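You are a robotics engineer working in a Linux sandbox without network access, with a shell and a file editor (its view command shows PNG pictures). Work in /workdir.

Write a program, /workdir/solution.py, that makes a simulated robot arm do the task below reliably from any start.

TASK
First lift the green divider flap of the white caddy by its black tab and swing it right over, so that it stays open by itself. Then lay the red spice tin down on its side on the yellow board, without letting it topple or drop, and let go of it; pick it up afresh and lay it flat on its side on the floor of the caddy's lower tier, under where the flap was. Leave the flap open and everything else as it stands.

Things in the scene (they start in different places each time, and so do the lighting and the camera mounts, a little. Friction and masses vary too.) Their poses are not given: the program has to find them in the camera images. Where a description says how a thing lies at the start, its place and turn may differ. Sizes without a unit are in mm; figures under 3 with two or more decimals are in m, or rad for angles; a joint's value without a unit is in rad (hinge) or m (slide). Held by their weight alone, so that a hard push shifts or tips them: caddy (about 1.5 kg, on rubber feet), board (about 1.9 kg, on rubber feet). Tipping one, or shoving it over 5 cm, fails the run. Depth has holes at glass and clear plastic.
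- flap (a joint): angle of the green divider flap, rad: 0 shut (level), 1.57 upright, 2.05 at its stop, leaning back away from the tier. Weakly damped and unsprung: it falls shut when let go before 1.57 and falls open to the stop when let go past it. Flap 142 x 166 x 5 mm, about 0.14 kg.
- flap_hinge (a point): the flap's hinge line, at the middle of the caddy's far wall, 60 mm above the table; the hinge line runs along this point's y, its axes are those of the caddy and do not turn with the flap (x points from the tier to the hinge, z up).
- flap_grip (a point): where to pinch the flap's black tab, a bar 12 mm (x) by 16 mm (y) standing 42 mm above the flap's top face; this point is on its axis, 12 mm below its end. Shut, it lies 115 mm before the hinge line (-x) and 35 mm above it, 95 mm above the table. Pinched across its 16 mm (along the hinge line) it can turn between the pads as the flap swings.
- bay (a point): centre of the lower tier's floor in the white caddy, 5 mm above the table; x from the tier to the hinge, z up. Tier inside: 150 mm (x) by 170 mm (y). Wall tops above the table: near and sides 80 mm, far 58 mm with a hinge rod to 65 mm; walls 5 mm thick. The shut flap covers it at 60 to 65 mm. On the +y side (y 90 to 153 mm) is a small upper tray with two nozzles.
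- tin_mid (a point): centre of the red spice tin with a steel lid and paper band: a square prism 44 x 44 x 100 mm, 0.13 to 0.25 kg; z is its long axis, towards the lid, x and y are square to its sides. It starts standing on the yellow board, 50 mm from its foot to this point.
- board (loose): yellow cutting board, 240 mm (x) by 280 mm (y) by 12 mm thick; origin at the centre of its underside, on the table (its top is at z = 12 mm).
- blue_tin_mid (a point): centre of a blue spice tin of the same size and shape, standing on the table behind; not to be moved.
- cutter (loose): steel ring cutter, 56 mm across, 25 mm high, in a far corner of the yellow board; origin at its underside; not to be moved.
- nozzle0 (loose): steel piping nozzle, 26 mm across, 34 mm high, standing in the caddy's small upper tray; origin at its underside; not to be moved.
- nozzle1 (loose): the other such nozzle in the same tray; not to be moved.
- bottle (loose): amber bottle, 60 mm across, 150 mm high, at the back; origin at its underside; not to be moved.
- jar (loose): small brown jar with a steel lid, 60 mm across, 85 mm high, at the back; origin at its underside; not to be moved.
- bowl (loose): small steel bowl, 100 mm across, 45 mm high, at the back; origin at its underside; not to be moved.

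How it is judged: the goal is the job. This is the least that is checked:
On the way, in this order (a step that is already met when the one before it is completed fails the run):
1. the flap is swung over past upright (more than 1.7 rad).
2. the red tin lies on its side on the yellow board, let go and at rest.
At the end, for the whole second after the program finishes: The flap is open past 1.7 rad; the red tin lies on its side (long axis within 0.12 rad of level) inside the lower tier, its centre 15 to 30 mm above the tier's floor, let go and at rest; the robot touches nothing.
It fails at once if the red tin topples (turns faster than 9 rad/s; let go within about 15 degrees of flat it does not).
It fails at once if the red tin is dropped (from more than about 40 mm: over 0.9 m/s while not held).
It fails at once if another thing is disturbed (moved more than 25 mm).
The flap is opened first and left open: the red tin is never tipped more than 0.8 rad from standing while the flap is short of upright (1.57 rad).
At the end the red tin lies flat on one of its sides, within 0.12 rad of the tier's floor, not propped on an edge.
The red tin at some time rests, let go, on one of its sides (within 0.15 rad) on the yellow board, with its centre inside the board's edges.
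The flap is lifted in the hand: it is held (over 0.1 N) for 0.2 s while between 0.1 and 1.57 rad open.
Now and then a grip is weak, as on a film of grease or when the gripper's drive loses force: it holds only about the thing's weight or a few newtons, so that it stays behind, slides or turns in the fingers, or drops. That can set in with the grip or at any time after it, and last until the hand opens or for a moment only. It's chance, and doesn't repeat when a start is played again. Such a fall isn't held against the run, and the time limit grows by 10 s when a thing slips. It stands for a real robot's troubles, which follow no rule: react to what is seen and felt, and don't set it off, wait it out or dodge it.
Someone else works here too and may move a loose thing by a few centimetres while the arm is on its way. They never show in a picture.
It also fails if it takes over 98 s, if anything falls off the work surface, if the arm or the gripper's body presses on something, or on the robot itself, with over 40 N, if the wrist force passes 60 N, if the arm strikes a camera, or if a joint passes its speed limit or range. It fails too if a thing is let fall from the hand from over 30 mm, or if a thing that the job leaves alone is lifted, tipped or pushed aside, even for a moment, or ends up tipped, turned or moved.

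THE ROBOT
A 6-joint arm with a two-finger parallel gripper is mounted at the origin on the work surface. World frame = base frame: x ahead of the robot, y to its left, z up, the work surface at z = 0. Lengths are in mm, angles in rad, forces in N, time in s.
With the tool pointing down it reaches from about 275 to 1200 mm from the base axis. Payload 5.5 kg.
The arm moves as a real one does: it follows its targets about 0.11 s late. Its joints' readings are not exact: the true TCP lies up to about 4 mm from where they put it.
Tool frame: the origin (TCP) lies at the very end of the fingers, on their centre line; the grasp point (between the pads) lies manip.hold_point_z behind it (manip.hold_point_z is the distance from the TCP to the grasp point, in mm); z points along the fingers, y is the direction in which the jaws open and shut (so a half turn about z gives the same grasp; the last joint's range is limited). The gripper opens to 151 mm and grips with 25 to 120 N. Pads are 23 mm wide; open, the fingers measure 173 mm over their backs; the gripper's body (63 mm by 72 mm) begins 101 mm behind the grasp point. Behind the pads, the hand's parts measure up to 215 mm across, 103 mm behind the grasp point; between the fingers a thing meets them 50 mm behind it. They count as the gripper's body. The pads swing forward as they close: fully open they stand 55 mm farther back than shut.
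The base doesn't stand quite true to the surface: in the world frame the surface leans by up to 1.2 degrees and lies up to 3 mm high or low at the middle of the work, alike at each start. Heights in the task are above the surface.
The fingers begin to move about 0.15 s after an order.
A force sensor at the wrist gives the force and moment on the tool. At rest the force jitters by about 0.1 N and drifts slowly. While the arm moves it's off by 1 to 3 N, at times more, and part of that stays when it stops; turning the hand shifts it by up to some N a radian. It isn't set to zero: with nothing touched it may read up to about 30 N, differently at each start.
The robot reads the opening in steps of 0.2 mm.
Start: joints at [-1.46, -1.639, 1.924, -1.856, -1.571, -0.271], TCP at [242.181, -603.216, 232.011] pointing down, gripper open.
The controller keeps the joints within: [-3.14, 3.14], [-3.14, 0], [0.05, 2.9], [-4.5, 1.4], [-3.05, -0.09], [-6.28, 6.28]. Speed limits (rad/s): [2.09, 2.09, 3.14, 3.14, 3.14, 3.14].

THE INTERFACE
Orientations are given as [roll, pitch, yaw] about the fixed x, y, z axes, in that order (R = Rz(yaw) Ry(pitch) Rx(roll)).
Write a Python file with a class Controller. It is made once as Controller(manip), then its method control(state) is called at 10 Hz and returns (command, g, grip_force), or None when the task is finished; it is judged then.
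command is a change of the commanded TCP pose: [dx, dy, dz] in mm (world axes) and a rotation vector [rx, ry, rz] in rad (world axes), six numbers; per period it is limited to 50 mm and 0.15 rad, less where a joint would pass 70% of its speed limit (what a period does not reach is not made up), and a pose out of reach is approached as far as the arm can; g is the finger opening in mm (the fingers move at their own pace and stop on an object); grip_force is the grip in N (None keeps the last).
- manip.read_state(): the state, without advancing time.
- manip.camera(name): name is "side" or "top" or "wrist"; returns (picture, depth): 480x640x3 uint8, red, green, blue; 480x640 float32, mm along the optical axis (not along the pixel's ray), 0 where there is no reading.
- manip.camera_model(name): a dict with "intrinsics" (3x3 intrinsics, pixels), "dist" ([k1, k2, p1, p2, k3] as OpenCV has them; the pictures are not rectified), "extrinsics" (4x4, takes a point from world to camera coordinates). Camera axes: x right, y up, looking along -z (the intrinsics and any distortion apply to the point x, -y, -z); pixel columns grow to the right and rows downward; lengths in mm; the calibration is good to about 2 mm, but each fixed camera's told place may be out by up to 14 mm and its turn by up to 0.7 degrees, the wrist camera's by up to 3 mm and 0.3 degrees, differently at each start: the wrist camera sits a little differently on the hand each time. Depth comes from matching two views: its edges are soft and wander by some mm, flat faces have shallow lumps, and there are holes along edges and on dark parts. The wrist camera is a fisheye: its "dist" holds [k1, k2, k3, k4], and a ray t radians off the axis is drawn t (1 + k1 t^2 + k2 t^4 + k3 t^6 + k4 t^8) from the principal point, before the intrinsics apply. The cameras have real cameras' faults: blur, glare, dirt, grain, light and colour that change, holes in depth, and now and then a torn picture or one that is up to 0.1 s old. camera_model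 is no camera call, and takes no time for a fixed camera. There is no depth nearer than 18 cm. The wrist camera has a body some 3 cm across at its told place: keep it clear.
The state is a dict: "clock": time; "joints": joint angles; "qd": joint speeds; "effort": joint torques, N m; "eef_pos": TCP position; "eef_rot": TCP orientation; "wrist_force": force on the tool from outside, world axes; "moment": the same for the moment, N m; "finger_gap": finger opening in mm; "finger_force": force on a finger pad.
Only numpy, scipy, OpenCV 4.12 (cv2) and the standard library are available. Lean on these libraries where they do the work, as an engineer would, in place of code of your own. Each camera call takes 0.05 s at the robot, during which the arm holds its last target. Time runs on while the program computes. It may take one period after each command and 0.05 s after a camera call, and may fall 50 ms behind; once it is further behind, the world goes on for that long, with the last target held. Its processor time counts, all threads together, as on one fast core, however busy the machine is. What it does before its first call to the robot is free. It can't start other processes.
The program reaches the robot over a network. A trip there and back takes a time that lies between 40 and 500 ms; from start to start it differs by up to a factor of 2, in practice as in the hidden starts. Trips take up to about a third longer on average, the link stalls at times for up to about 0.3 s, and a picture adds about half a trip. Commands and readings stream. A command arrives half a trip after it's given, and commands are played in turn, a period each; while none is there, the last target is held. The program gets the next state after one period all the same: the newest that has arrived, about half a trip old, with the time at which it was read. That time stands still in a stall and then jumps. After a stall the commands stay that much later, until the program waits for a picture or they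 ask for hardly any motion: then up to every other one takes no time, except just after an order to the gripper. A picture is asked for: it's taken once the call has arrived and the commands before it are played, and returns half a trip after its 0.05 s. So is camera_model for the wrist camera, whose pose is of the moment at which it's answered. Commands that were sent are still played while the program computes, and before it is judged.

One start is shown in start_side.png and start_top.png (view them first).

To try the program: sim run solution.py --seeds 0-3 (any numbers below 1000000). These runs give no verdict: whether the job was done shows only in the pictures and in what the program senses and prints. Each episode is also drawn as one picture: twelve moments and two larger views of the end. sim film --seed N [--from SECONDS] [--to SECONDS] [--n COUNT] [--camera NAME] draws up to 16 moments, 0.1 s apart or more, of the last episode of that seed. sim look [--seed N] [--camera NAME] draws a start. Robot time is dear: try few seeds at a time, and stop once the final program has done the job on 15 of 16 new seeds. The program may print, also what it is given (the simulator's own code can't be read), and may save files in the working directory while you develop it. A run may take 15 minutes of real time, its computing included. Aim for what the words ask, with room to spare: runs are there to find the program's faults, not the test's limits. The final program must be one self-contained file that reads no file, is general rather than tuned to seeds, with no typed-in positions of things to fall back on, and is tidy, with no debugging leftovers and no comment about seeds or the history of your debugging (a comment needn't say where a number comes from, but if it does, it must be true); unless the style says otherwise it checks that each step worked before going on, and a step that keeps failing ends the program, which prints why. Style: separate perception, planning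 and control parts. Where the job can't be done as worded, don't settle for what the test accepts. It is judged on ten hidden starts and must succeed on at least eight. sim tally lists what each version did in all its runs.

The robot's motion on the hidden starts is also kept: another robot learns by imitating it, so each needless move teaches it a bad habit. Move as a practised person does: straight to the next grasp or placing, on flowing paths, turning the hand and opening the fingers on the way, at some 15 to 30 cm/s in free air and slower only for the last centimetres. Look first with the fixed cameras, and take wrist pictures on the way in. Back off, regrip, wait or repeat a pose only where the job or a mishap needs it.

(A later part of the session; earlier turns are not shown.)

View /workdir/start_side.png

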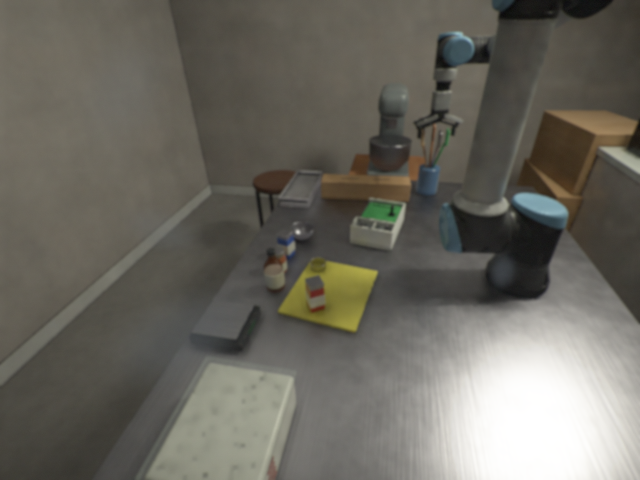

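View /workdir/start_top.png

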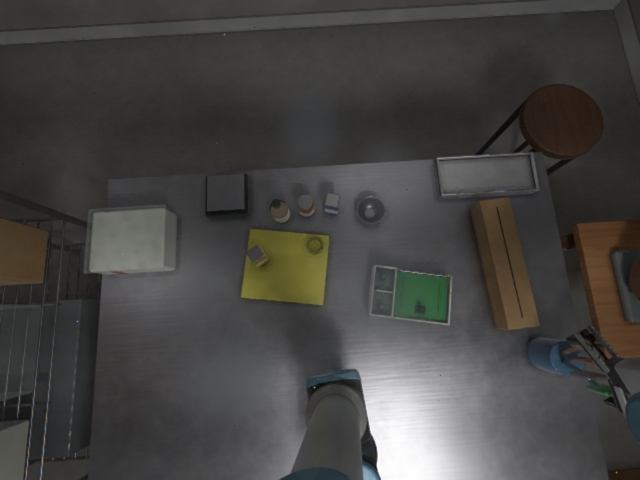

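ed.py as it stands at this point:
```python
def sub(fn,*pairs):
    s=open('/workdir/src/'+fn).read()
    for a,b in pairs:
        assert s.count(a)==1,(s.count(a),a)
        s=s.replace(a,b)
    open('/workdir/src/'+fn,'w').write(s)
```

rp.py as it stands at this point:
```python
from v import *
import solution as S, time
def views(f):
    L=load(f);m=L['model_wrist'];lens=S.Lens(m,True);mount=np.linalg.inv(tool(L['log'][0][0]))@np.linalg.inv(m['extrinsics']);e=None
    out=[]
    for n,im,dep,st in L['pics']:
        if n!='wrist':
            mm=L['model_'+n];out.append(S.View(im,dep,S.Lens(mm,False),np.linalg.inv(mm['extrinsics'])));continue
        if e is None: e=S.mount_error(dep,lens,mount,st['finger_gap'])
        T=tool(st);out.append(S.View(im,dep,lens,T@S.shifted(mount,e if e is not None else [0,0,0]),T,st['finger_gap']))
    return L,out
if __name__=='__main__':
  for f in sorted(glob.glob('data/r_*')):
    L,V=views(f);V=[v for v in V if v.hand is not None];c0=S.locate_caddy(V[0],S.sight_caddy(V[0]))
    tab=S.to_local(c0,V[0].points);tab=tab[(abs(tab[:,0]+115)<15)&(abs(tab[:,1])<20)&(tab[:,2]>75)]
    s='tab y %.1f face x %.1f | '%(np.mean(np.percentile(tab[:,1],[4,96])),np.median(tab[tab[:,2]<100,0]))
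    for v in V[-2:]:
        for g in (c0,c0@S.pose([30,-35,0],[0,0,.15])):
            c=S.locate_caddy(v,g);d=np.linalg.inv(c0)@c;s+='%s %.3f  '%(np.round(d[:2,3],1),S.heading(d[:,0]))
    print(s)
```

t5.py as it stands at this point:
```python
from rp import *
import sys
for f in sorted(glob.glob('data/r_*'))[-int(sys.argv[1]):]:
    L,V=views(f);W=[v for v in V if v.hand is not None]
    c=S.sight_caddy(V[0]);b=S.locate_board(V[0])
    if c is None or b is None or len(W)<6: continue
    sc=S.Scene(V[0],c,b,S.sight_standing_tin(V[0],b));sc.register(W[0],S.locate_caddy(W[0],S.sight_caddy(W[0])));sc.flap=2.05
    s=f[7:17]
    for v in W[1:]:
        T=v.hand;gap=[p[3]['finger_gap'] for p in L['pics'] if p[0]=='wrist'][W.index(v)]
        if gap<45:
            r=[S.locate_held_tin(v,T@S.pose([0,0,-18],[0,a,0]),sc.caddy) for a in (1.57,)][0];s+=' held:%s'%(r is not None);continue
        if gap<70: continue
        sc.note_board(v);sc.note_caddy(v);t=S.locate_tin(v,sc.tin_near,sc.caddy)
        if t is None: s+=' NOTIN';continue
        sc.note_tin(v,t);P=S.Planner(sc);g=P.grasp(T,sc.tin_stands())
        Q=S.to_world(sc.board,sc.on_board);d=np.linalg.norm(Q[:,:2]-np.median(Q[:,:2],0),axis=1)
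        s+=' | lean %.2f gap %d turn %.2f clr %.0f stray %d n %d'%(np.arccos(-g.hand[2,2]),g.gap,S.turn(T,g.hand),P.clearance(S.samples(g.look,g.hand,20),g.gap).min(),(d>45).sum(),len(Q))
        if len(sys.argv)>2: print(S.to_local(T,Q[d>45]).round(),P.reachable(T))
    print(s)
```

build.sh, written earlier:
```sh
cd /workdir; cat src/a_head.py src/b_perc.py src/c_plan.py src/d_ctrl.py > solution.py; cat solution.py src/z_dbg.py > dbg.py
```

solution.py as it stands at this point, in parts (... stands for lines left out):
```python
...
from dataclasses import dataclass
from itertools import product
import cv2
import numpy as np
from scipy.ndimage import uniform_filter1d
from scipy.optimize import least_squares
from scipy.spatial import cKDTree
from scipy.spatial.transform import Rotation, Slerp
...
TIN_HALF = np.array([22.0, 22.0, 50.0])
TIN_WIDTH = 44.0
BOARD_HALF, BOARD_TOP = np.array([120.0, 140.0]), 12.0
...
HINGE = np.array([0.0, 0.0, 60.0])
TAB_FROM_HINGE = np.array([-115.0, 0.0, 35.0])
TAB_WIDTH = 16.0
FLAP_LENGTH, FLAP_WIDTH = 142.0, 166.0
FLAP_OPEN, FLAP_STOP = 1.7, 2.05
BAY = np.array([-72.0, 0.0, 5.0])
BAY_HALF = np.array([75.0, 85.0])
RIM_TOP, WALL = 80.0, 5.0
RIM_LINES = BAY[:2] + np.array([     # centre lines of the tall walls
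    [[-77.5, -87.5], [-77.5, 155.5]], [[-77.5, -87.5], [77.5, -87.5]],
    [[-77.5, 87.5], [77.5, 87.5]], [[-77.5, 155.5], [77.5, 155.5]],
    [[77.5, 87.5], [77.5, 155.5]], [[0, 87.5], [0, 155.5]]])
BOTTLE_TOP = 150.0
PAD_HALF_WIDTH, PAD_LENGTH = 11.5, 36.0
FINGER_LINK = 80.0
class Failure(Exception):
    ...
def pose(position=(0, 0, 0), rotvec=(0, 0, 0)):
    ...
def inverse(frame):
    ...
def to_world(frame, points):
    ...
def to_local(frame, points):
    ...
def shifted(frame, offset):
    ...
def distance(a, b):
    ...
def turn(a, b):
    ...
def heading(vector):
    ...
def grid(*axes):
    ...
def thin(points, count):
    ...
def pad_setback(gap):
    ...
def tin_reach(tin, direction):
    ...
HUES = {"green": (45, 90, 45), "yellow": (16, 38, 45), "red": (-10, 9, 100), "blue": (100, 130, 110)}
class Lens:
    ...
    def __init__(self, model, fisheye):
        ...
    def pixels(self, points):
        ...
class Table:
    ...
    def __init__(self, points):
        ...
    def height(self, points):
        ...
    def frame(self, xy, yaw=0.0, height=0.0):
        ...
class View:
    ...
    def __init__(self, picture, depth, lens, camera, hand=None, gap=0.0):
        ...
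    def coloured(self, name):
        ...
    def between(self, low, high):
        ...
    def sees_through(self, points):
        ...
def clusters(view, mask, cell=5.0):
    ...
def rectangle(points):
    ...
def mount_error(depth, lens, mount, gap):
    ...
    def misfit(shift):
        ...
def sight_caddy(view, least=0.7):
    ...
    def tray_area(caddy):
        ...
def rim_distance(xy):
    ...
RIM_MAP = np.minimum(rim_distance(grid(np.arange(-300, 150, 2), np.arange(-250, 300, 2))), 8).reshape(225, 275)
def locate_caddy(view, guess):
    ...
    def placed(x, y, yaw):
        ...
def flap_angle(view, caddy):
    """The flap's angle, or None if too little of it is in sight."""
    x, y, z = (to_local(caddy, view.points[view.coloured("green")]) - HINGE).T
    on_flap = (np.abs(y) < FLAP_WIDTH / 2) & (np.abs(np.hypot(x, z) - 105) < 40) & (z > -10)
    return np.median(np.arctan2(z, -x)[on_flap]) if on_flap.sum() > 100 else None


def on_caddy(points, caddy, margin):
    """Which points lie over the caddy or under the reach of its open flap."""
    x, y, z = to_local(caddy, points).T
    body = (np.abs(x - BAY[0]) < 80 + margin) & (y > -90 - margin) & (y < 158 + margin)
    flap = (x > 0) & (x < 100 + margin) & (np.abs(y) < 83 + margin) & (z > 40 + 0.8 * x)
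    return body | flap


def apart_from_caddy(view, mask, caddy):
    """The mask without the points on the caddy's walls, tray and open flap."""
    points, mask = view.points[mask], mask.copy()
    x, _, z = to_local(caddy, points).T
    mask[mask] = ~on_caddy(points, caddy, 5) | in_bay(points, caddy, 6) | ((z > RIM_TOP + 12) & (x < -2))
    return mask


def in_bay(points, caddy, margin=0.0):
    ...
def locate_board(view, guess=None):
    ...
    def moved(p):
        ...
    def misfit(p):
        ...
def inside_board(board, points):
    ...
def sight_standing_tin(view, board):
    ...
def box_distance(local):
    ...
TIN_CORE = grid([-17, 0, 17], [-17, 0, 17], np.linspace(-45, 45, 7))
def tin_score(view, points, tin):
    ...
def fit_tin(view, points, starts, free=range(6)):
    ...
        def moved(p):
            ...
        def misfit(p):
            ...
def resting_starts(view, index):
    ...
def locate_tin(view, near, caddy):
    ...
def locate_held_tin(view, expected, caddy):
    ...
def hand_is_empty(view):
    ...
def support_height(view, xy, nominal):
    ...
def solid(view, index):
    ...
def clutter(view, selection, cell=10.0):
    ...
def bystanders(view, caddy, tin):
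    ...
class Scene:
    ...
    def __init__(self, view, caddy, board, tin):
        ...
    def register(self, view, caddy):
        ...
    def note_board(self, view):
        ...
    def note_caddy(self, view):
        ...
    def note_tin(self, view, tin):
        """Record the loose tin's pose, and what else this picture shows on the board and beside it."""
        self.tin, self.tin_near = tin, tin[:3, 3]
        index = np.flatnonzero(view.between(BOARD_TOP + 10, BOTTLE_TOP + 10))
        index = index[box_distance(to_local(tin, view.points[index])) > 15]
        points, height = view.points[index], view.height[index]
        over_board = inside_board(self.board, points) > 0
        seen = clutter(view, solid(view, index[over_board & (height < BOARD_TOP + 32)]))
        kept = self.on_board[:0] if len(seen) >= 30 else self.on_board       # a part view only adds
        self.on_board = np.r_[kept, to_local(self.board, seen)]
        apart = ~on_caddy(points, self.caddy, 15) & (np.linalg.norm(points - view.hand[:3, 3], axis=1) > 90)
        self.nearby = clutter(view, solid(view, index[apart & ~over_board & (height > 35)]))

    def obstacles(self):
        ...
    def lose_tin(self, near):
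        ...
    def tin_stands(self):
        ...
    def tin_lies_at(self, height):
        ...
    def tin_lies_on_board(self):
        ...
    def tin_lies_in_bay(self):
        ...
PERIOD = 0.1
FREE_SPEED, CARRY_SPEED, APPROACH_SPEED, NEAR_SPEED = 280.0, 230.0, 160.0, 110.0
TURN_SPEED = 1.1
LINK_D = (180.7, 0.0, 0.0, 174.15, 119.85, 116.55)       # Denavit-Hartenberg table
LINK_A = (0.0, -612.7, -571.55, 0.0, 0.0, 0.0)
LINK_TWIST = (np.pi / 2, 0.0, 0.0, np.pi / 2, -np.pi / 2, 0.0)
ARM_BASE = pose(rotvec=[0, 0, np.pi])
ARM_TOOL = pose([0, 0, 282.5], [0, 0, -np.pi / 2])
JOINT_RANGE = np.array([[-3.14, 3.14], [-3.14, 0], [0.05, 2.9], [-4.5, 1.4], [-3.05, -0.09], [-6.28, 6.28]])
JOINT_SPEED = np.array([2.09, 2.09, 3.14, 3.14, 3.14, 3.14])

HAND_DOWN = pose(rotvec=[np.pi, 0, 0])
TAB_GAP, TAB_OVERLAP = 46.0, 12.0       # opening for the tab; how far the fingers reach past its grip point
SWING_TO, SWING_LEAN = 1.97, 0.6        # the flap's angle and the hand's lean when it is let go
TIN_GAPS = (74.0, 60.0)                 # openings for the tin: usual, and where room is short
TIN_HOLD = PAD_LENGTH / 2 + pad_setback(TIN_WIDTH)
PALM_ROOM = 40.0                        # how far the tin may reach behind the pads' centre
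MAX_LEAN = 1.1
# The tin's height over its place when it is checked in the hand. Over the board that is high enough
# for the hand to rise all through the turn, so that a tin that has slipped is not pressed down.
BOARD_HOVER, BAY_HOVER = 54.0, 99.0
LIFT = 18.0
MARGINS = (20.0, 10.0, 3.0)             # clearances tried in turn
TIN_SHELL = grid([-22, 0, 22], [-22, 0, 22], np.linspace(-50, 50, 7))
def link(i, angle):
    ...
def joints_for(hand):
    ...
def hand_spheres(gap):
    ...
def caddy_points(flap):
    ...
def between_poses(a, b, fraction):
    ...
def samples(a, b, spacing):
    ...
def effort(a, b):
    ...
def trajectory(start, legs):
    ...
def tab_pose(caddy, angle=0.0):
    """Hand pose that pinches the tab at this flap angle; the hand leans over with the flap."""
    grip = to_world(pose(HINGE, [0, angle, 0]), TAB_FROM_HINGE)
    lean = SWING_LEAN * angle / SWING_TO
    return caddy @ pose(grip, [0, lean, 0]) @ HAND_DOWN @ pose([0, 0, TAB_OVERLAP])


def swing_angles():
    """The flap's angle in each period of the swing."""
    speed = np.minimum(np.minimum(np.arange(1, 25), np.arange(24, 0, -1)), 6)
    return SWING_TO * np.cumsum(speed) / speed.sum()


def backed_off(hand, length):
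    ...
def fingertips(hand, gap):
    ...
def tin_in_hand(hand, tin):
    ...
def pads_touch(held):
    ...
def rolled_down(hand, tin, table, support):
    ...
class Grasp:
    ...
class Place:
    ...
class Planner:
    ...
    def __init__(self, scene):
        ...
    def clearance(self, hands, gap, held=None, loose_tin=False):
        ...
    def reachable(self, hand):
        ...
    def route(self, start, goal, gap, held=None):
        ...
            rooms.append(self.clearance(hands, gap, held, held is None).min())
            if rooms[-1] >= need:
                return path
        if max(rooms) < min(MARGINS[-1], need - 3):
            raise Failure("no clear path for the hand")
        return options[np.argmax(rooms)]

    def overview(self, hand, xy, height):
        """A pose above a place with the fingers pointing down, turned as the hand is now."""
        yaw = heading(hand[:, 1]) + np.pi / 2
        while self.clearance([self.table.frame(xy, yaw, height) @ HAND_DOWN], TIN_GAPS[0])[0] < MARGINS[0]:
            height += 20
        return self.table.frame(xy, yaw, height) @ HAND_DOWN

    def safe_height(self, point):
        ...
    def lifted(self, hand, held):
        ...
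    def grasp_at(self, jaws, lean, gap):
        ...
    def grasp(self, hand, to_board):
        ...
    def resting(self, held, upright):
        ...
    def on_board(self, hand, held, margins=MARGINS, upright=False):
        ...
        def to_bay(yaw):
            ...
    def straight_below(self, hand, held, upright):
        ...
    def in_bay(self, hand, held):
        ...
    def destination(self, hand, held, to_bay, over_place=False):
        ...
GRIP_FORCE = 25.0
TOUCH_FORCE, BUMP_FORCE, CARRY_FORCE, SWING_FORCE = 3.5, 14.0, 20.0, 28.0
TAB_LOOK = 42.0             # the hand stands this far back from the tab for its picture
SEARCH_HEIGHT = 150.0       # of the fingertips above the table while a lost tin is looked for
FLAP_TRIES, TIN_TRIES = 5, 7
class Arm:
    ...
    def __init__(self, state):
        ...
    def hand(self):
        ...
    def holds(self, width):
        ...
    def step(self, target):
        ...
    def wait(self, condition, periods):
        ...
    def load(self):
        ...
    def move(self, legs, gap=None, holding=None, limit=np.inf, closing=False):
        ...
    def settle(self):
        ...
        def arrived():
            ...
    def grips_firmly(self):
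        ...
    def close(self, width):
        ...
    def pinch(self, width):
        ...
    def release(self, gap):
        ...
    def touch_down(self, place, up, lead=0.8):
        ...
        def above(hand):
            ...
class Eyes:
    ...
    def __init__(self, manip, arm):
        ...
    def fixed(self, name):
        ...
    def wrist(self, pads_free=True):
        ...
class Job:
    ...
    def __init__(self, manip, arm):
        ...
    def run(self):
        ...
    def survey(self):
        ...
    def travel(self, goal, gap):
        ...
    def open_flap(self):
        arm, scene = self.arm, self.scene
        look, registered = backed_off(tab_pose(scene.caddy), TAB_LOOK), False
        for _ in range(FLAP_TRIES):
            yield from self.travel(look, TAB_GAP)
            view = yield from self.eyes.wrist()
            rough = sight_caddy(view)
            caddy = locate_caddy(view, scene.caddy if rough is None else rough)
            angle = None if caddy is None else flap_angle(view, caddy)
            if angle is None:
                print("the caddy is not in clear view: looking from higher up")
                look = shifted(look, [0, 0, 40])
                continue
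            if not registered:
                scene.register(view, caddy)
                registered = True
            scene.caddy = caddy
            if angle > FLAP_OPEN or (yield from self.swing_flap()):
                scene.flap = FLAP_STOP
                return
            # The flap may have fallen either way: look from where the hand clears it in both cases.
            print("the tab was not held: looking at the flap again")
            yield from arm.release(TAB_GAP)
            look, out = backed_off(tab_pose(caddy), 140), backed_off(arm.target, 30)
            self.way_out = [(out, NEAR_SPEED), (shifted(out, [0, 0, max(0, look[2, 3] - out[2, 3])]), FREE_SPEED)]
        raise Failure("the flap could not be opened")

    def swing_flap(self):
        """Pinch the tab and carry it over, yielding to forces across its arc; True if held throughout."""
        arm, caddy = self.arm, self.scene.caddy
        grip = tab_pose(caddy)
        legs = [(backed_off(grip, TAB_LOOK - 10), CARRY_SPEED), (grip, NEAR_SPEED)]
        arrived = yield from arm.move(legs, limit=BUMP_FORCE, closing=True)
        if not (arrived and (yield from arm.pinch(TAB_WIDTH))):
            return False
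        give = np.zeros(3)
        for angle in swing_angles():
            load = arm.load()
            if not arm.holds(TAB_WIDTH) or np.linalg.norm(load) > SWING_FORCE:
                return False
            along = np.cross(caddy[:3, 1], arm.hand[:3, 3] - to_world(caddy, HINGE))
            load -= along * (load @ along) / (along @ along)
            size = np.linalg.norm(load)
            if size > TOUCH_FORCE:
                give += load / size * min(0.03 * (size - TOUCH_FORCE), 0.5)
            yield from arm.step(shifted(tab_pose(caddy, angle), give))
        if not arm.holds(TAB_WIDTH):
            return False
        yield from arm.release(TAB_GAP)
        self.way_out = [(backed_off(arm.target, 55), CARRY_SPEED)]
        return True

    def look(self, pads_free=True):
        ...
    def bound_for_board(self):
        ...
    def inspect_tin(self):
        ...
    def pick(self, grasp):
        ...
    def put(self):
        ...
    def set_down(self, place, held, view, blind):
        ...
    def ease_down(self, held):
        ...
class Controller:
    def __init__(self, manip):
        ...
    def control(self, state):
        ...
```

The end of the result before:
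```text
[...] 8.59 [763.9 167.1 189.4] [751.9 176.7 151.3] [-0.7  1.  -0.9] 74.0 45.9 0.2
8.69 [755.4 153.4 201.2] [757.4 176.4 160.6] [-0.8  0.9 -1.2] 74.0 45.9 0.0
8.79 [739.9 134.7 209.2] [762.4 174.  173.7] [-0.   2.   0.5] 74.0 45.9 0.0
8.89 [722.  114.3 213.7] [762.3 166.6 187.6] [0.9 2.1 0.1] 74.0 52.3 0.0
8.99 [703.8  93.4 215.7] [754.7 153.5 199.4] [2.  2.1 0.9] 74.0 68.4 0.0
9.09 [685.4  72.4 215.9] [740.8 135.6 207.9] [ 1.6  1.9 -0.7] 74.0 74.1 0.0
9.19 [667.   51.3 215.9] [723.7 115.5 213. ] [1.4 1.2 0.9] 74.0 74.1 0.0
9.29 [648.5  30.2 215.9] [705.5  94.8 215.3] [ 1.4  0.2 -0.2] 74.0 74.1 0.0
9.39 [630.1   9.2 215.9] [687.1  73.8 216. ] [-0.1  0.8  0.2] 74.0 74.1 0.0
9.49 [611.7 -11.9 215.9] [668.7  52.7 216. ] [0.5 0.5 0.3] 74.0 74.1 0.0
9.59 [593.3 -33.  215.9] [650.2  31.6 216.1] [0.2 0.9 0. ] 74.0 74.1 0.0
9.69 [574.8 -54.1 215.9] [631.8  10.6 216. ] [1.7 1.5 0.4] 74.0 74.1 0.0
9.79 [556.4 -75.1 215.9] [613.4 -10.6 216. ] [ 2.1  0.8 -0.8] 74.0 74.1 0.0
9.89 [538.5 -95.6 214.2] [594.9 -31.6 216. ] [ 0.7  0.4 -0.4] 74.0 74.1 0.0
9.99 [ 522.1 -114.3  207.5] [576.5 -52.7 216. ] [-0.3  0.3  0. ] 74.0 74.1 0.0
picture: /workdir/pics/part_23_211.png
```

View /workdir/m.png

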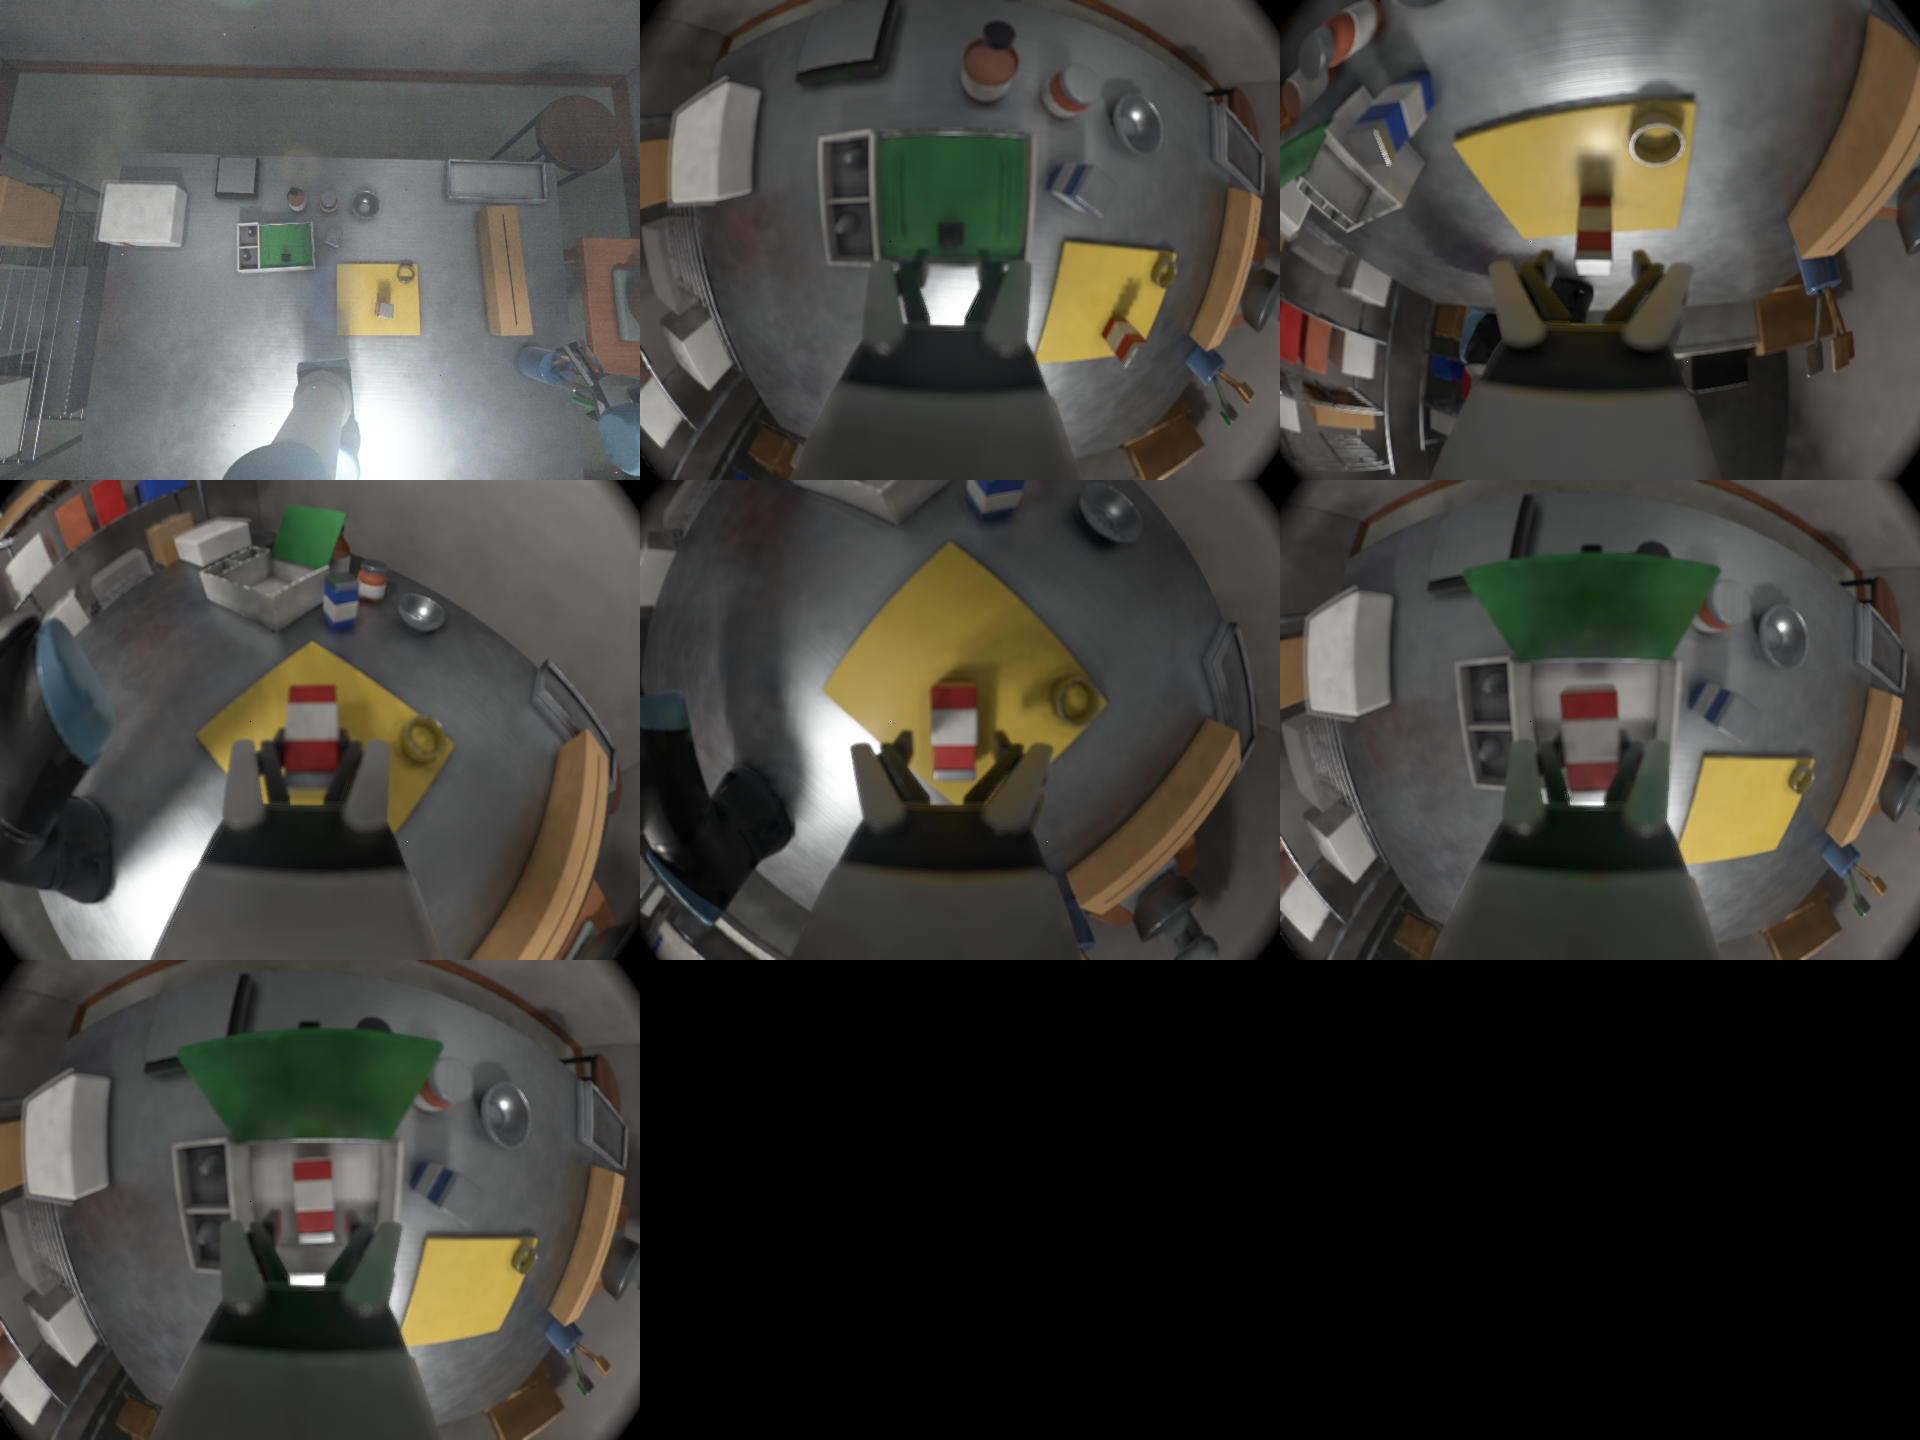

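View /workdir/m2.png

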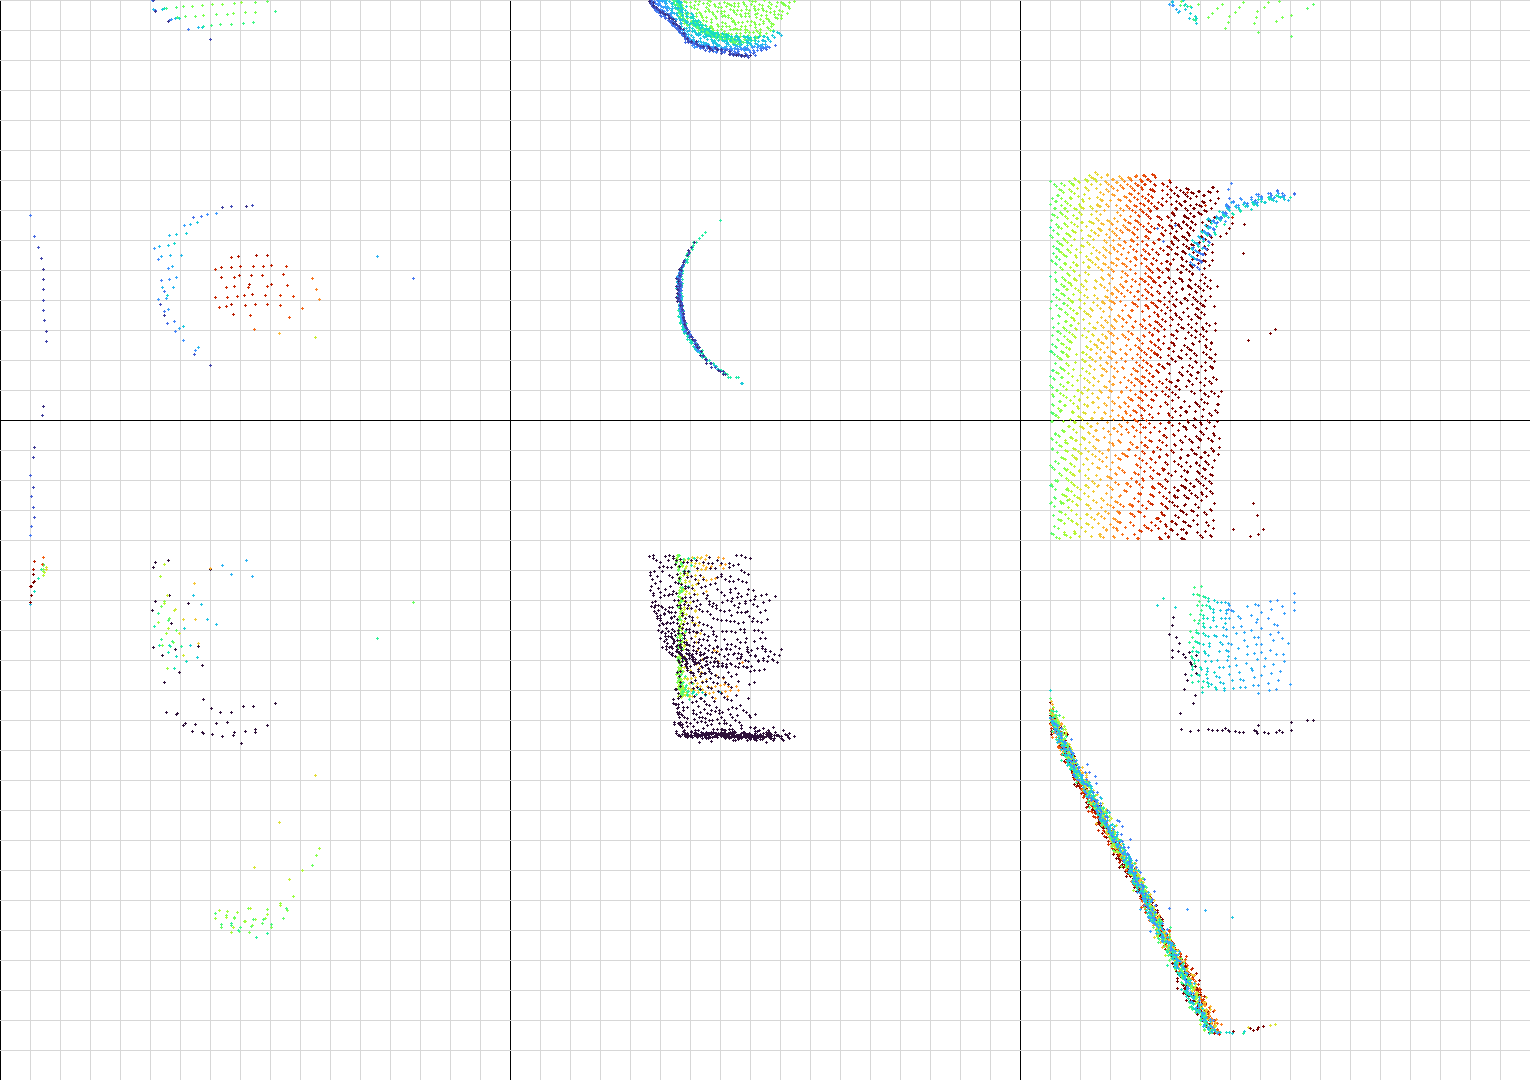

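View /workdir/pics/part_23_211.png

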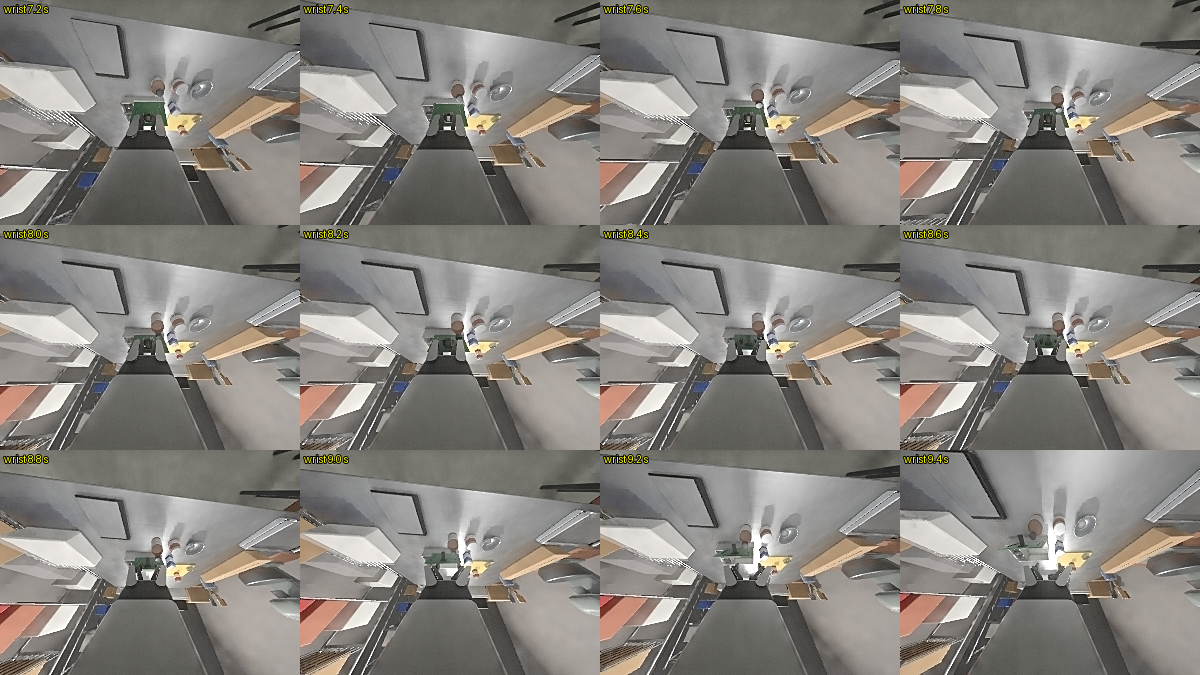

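```bash
cd /workdir; grep -n "on_caddy(" src/*.py; python3 - <<'E'
from ed import sub
sub('b_perc.py',
('''def on_caddy(points, caddy, margin):
    """Which points lie over the caddy or under the reach of its open flap."""''','''def on_caddy(points, caddy, margin, with_flap=False):
    """Which points lie over the caddy or, if asked, where its flap and tab are when open."""'''),
("    return body | flap\n","    return body | (flap & with_flap)\n"),
("~on_caddy(points, caddy, 5) | in_bay(points, caddy, 6) | ((z > RIM_TOP + 12) & (x < -2))","~on_caddy(points, caddy, 5, True) | in_bay(points, caddy, 6) | ((z > RIM_TOP + 12) & (x < -2))"),
("        apart = ~on_caddy(points, self.caddy, 15) & (np.linalg.norm(points - view.hand[:3, 3], axis=1) > 90)\n",
 "        apart = ~on_caddy(points, self.caddy, 15, with_flap=self.flap > FLAP_OPEN)\n        apart &= np.linalg.norm(points - view.hand[:3, 3], axis=1) > 90\n"),
)
sub('c_plan.py',
('''TAB_GAP, TAB_OVERLAP = 46.0, 12.0       # opening for the tab; how far the fingers reach past its grip point
SWING_TO, SWING_LEAN = 1.97, 0.6        # the flap's angle and the hand's lean when it is let go
''','''TAB_GAP, TAB_RELEASE_GAP = 46.0, 28.0   # openings for taking the tab and for letting it go
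TAB_OVERLAP = 12.0                      # how far the fingers reach past the tab's grip point
SWING_ENDS = (1.97, 1.90, 1.83, 1.76)   # flap angles at which it may be let go, the gentlest first
SWING_LEAN = 0.3                        # share of the flap's angle by which the hand leans with it
'''),
('''    lean = SWING_LEAN * angle / SWING_TO
    return caddy @ pose(grip, [0, lean, 0])''','''    return caddy @ pose(grip, [0, SWING_LEAN * angle, 0])'''),
("def swing_angles():","def swing_angles(end):"),("return SWING_TO * np","return end * np"),
('''    def overview(self''','''    def swing_end(self):
        """How far the flap can be carried before the fingers come near whatever stands behind it."""
        rooms = []
        for angle in SWING_ENDS:
            hand = tab_pose(self.scene.caddy, angle)
            rooms.append(self.clearance([hand, backed_off(hand, 20)], TAB_RELEASE_GAP).min())
            if rooms[-1] > MARGINS[0]:
                return angle
        return SWING_ENDS[np.argmax(rooms)]

    def overview(self'''),
)
sub('d_ctrl.py',
("in swing_angles():","in swing_angles(end):"),
("        grip = tab_pose(caddy)\n","        grip, end = tab_pose(caddy), Planner(self.scene).swing_end()\n"),
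("        yield from arm.release(TAB_GAP)\n        self.way_out = [(backed_off(arm.target, 55)","        yield from arm.release(TAB_RELEASE_GAP)\n        self.way_out = [(backed_off(arm.target, 55)"),
("            yield from arm.release(TAB_GAP)\n","            yield from arm.release(max(arm.gap, TAB_RELEASE_GAP))\n"),
)
E
sh build.sh; cat > t8.py <<'E'
from rp import *
for f in sorted(glob.glob('data/r_*')):
    L,V=views(f);W=[v for v in V if v.hand is not None]
    c=S.sight_caddy(V[0]);b=S.locate_board(V[0])
    if c is None or b is None or len(W)<2: continue
    sc=S.Scene(V[0],c,b,S.sight_standing_tin(V[0],b));sc.register(W[0],S.locate_caddy(W[0],S.sight_caddy(W[0])))
    P=S.Planner(sc);e=P.swing_end();r=[round(P.clearance([S.tab_pose(sc.caddy,a)],28)[0]) for a in S.SWING_ENDS]
    sc.flap=2.05;P=S.Planner(sc);h=S.backed_off(S.tab_pose(sc.caddy,e),55);g=P.grasp(h,True);rt=P.route(h,g.look,74)
    pl=P.in_bay(S.pose()@S.HAND_DOWN,S.pose([0,0,-18],[0,1.5708,0]))
    print(f[7:17],e,r,len(rt),pl is not None,'start clr %.0f'%P.clearance([h],74)[0])
E
python3 t8.py; awk 'length>120' solution.py
```

```text
src/b_perc.py:200:def on_caddy(points, caddy, margin):
src/b_perc.py:212:    mask[mask] = ~on_caddy(points, caddy, 5) | in_bay(points, caddy, 6) | ((z > RIM_TOP + 12) & (x < -2))
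src/b_perc.py:378:    others = (view.height > 28) & ~on_caddy(view.points, caddy, 18)
src/b_perc.py:441:        apart = ~on_caddy(points, self.caddy, 15) & (np.linalg.norm(points - view.hand[:3, 3], axis=1) > 90)
src/b_perc.py:447:        return np.r_[beside[~on_caddy(beside, self.caddy, 0)], to_world(self.board, self.on_board)]
src/c_plan.py:245:        return RIM_TOP + 22 if on_caddy(point[None], self.scene.caddy, 10)[0] else 0.0
Traceback (most recent call last):
  File "/workdir/t8.py", line 7, in <module>
    P=S.Planner(sc);e=P.swing_end();r=[round(P.clearance([S.tab_pose(sc.caddy,a)],28)[0]) for a in S.SWING_ENDS]
                                       ~~~~~^^^^^^^^^^^^^^^^^^^^^^^^^^^^^^^^^^^^^^^^^^^^^
OverflowError: cannot convert float infinity to integer
```

```bash
cd /workdir; sed -i 's/round(P.clearance(\[S.tab_pose(sc.caddy,a)\],28)\[0\])/round(min(99,P.clearance([S.tab_pose(sc.caddy,a)],28)[0]))/' t8.py; python3 t8.py; python3 t5.py 30 | grep -c -e NOTIN -e False
```

```text
1799220470 1.97 [75, 99, 99, 99] 1 True start clr 34
1799220537 1.97 [99, 99, 99, 99] 2 True start clr 34
1799220538 1.97 [99, 99, 99, 99] 2 True start clr 34
1799220540 1.97 [99, 99, 99, 99] 2 True start clr 34
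1799220541 1.97 [20, 28, 35, 43] 2 True start clr 34
1799220568 1.97 [99, 99, 99, 99] 2 True start clr 34
1799220790 1.97 [99, 99, 99, 99] 2 True start clr 34
1799220853 1.97 [99, 99, 99, 99] 3 True start clr 34
1799220936 1.97 [99, 99, 99, 99] 3 True start clr 34
1799220985 1.97 [76, 99, 99, 99] 1 True start clr 34
1799221086 1.97 [66, 75, 99, 99] 1 True start clr 34
1799221122 1.97 [99, 99, 99, 99] 2 True start clr 34
1799221122 1.97 [99, 99, 99, 99] 2 True start clr 34
1799221122 1.97 [99, 99, 99, 99] 3 True start clr 34
1799221122 1.97 [99, 99, 99, 99] 1 True start clr 34
1799221155 1.97 [81, 99, 99, 99] 1 True start clr 34
1799221156 1.97 [99, 99, 99, 99] 3 True start clr 34
1799221156 1.97 [99, 99, 99, 99] 2 True start clr 34
1799221157 1.97 [99, 99, 99, 99] 3 True start clr 34
1799221265 1.97 [99, 99, 99, 99] 3 True start clr 34
1799221571 1.97 [99, 99, 99, 99] 3 True start clr 34
1799221781 1.97 [37, 43, 50, 58] 3 True start clr 34
1799221827 1.97 [51, 59, 68, 77] 2 True start clr 34
1799222150 1.97 [23, 32, 40, 49] 3 True start clr 34
1799222184 1.76 [12, 13, 18, 23] 2 True start clr 24
0
```

```bash
cd /workdir; sim run solution.py --seeds 211 | grep -v -e drawn -e printed; sim tally | tail -1;  sim film --seed 211 --from 7.2 --to 9.4 --n 12 --camera side
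```

```text
seed 211: ran (26.91 s, 0.45 s of it while the program computed)
  peaks (forces smoothed over 0.04 s; joint_speed as a share of its limit): {'wrist_N': 18.67, 'joint_speed': 0.51}
    done: the flap is open and the tin lies in the lower tier
1 run
version 23, solution.py as it stands: 1 runs, on seeds 211; peak wrist force 19 N, highest fall 0 mm, largest shift of a thing to be left alone 0 mm
picture: /workdir/pics/part_24_211.png
```

```bash
cd /workdir; sim run solution.py --seeds 300-315 | grep -v -e drawn -e printed; python3 -c "
import cv2,glob,numpy as np
t=[cv2.resize(cv2.imread(glob.glob(f'pics/film_*_{s}.png')[0])[675:],(640,240),interpolation=cv2.INTER_AREA) for s in range(300,316)]+[np.zeros((240,640,3),np.uint8)]*2
cv2.imwrite('m.png',np.vstack([np.hstack(t[i:i+3]) for i in range(0,18,3)]))"; sim tally | tail -1; grep -n -i -E "seed|debug|open\(|import" solution.py
```

View /workdir/m.png

```text
seed 300: ran (26.96 s, 0.56 s of it while the program computed)
  peaks (forces smoothed over 0.04 s; joint_speed as a share of its limit): {'wrist_N': 10.28, 'joint_speed': 0.38}
    the tin has shifted or met something: checking it
    done: the flap is open and the tin lies in the lower tier
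seed 301: ran (25.44 s, 0.52 s of it while the program computed)
  peaks (forces smoothed over 0.04 s; joint_speed as a share of its limit): {'wrist_N': 17.64, 'joint_speed': 0.54}
    done: the flap is open and the tin lies in the lower tier
seed 302: ran (26.37 s, 0.55 s of it while the program computed)
  peaks (forces smoothed over 0.04 s; joint_speed as a share of its limit): {'wrist_N': 16.66, 'joint_speed': 0.52}
    done: the flap is open and the tin lies in the lower tier
seed 303: ran (25.47 s, 0.46 s of it while the program computed)
  peaks (forces smoothed over 0.04 s; joint_speed as a share of its limit): {'wrist_N': 16.73, 'joint_speed': 0.37}
    done: the flap is open and the tin lies in the lower tier
seed 304: ran (28.39 s, 0.48 s of it while the program computed)
  peaks (forces smoothed over 0.04 s; joint_speed as a share of its limit): {'wrist_N': 15.28, 'joint_speed': 0.41}
    done: the flap is open and the tin lies in the lower tier
seed 305: ran (26.17 s, 0.42 s of it while the program computed)
  peaks (forces smoothed over 0.04 s; joint_speed as a share of its limit): {'wrist_N': 17.52, 'joint_speed': 0.35}
    done: the flap is open and the tin lies in the lower tier
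seed 306: ran (26.28 s, 0.41 s of it while the program computed)
  peaks (forces smoothed over 0.04 s; joint_speed as a share of its limit): {'wrist_N': 18.1, 'joint_speed': 0.48}
    done: the flap is open and the tin lies in the lower tier
seed 307: ran (28.75 s, 0.45 s of it while the program computed)
  peaks (forces smoothed over 0.04 s; joint_speed as a share of its limit): {'wrist_N': 15.39, 'joint_speed': 0.46}
    done: the flap is open and the tin lies in the lower tier
seed 308: ran (28.31 s, 0.64 s of it while the program computed)
  peaks (forces smoothed over 0.04 s; joint_speed as a share of its limit): {'wrist_N': 11.06, 'joint_speed': 0.43}
    the tin has shifted or met something: checking it
    done: the flap is open and the tin lies in the lower tier
seed 309: ran (28.52 s, 0.39 s of it while the program computed)
  peaks (forces smoothed over 0.04 s; joint_speed as a share of its limit): {'wrist_N': 18.08, 'joint_speed': 0.55}
    done: the flap is open and the tin lies in the lower tier
seed 310: ran (27.78 s, 0.47 s of it while the program computed)
  peaks (forces smoothed over 0.04 s; joint_speed as a share of its limit): {'wrist_N': 16.26, 'joint_speed': 0.45}
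    done: the flap is open and the tin lies in the lower tier
seed 311: ran (26.42 s, 0.43 s of it while the program computed)
  peaks (forces smoothed over 0.04 s; joint_speed as a share of its limit): {'wrist_N': 11.63, 'joint_speed': 0.52}
    done: the flap is open and the tin lies in the lower tier
seed 312: ran (29.3 s, 0.42 s of it while the program computed)
  peaks (forces smoothed over 0.04 s; joint_speed as a share of its limit): {'wrist_N': 12.37, 'joint_speed': 0.53}
    done: the flap is open and the tin lies in the lower tier
seed 313: ran (27.66 s, 0.51 s of it while the program computed)
  peaks (forces smoothed over 0.04 s; joint_speed as a share of its limit): {'wrist_N': 9.08, 'joint_speed': 0.51}
    done: the flap is open and the tin lies in the lower tier
seed 314: ran (26.92 s, 0.56 s of it while the program computed)
  peaks (forces smoothed over 0.04 s; joint_speed as a share of its limit): {'wrist_N': 13.88, 'joint_speed': 0.48}
    done: the flap is open and the tin lies in the lower tier
seed 315: ran (26.22 s, 0.42 s of it while the program computed)
  peaks (forces smoothed over 0.04 s; joint_speed as a share of its limit): {'wrist_N': 13.08, 'joint_speed': 0.38}
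    done: the flap is open and the tin lies in the lower tier
16 run
version 23, solution.py as it stands: 17 runs, on seeds 211,300-315; peak wrist force 19 N, highest fall 0 mm, largest shift of a thing to be left alone 1 mm
7:from dataclasses import dataclass
8:from itertools import product
10:import cv2
11:import numpy as np
12:from scipy.ndimage import uniform_filter1d
13:from scipy.optimize import least_squares
14:from scipy.spatial import cKDTree
15:from scipy.spatial.transform import Rotation, Slerp
```

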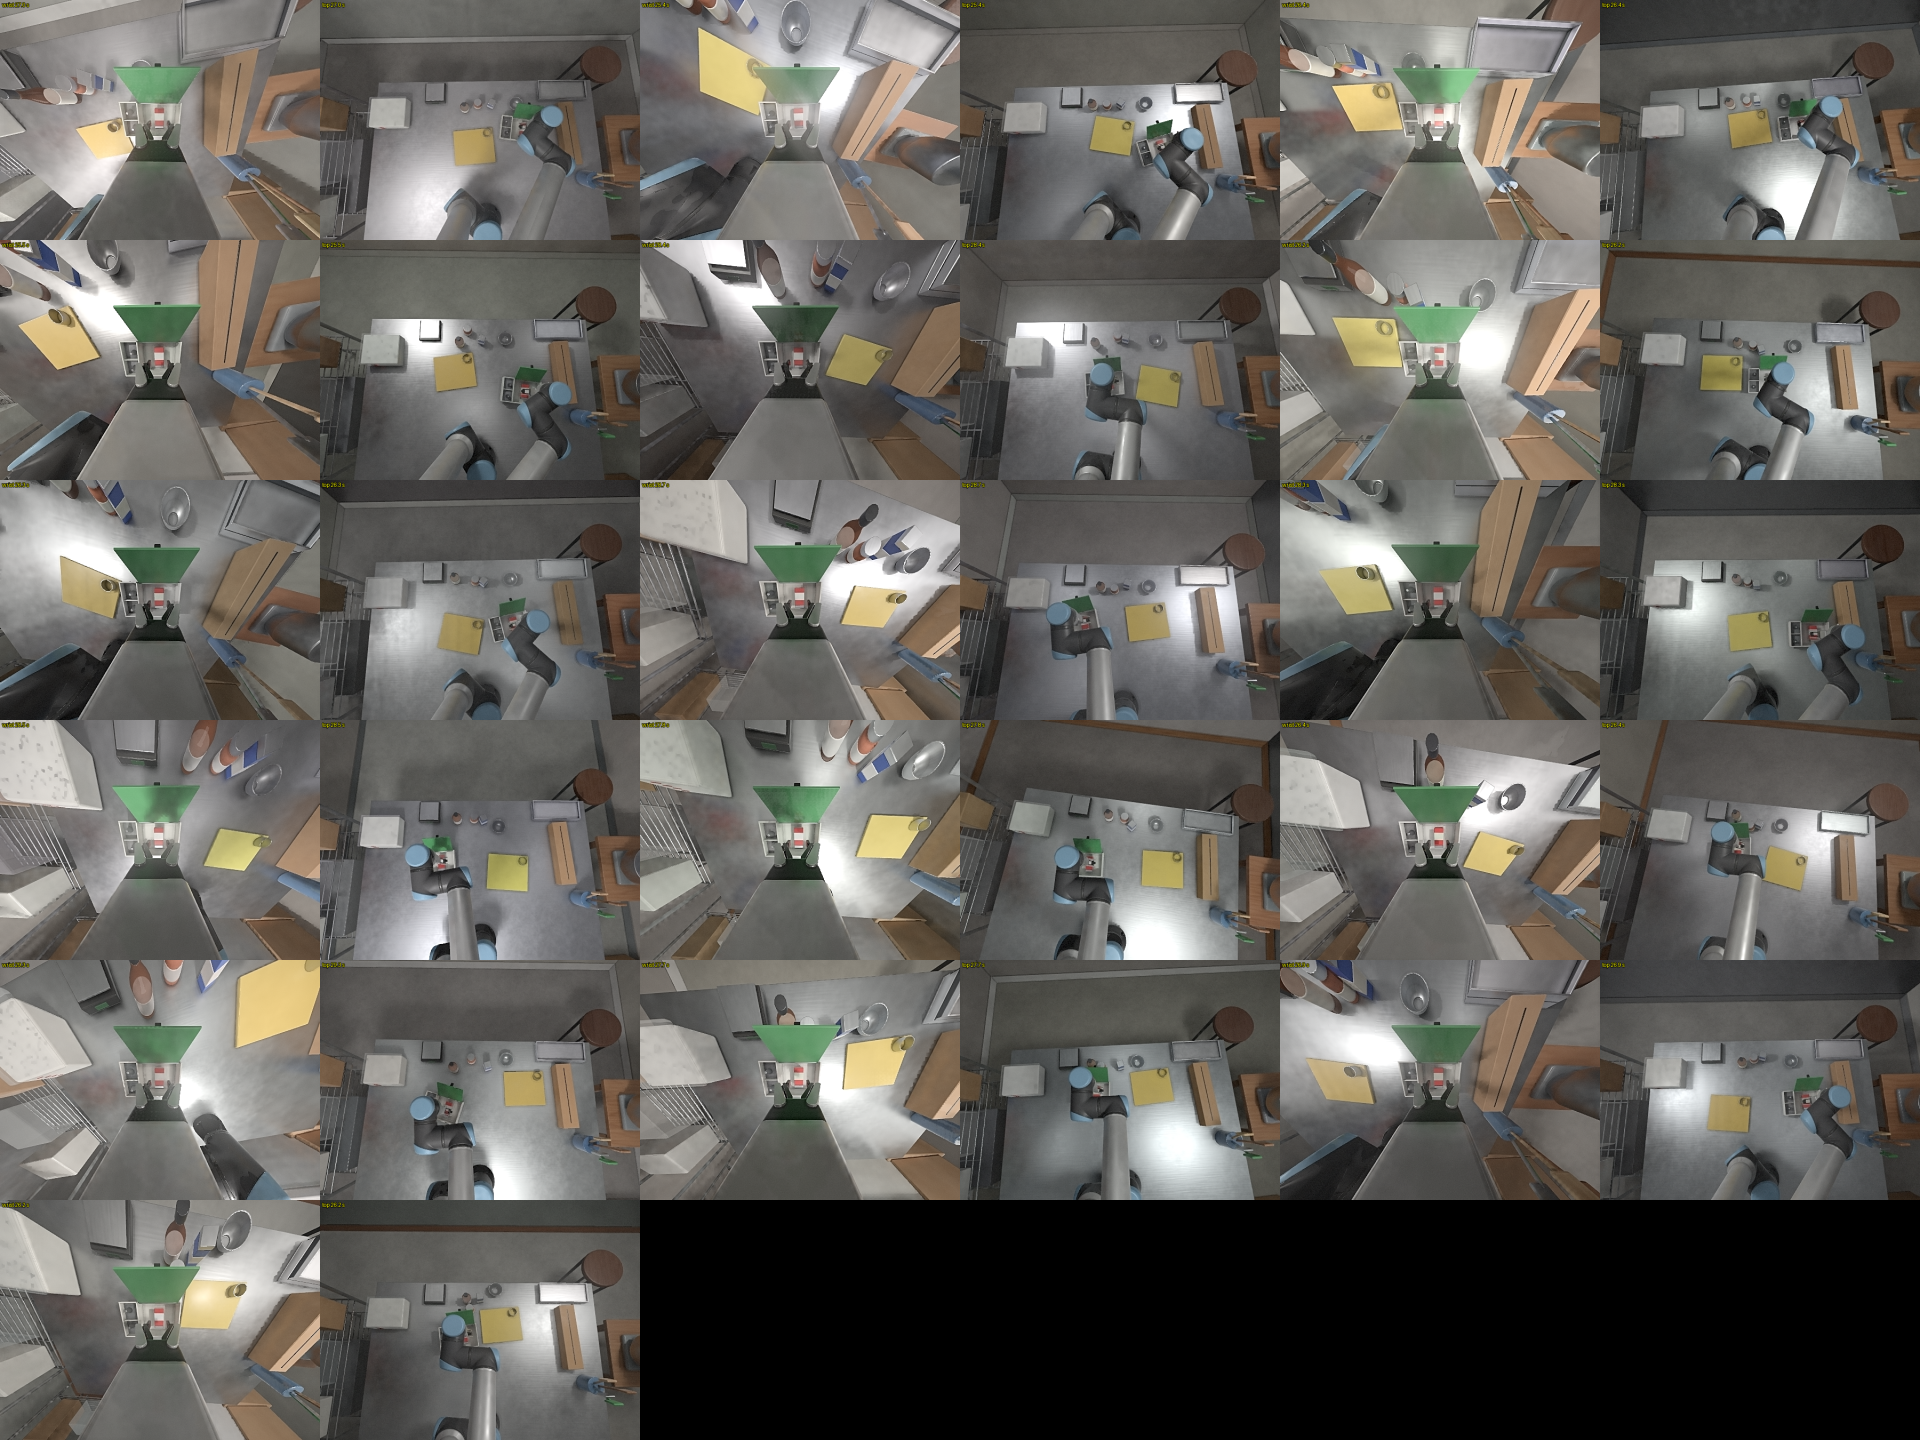

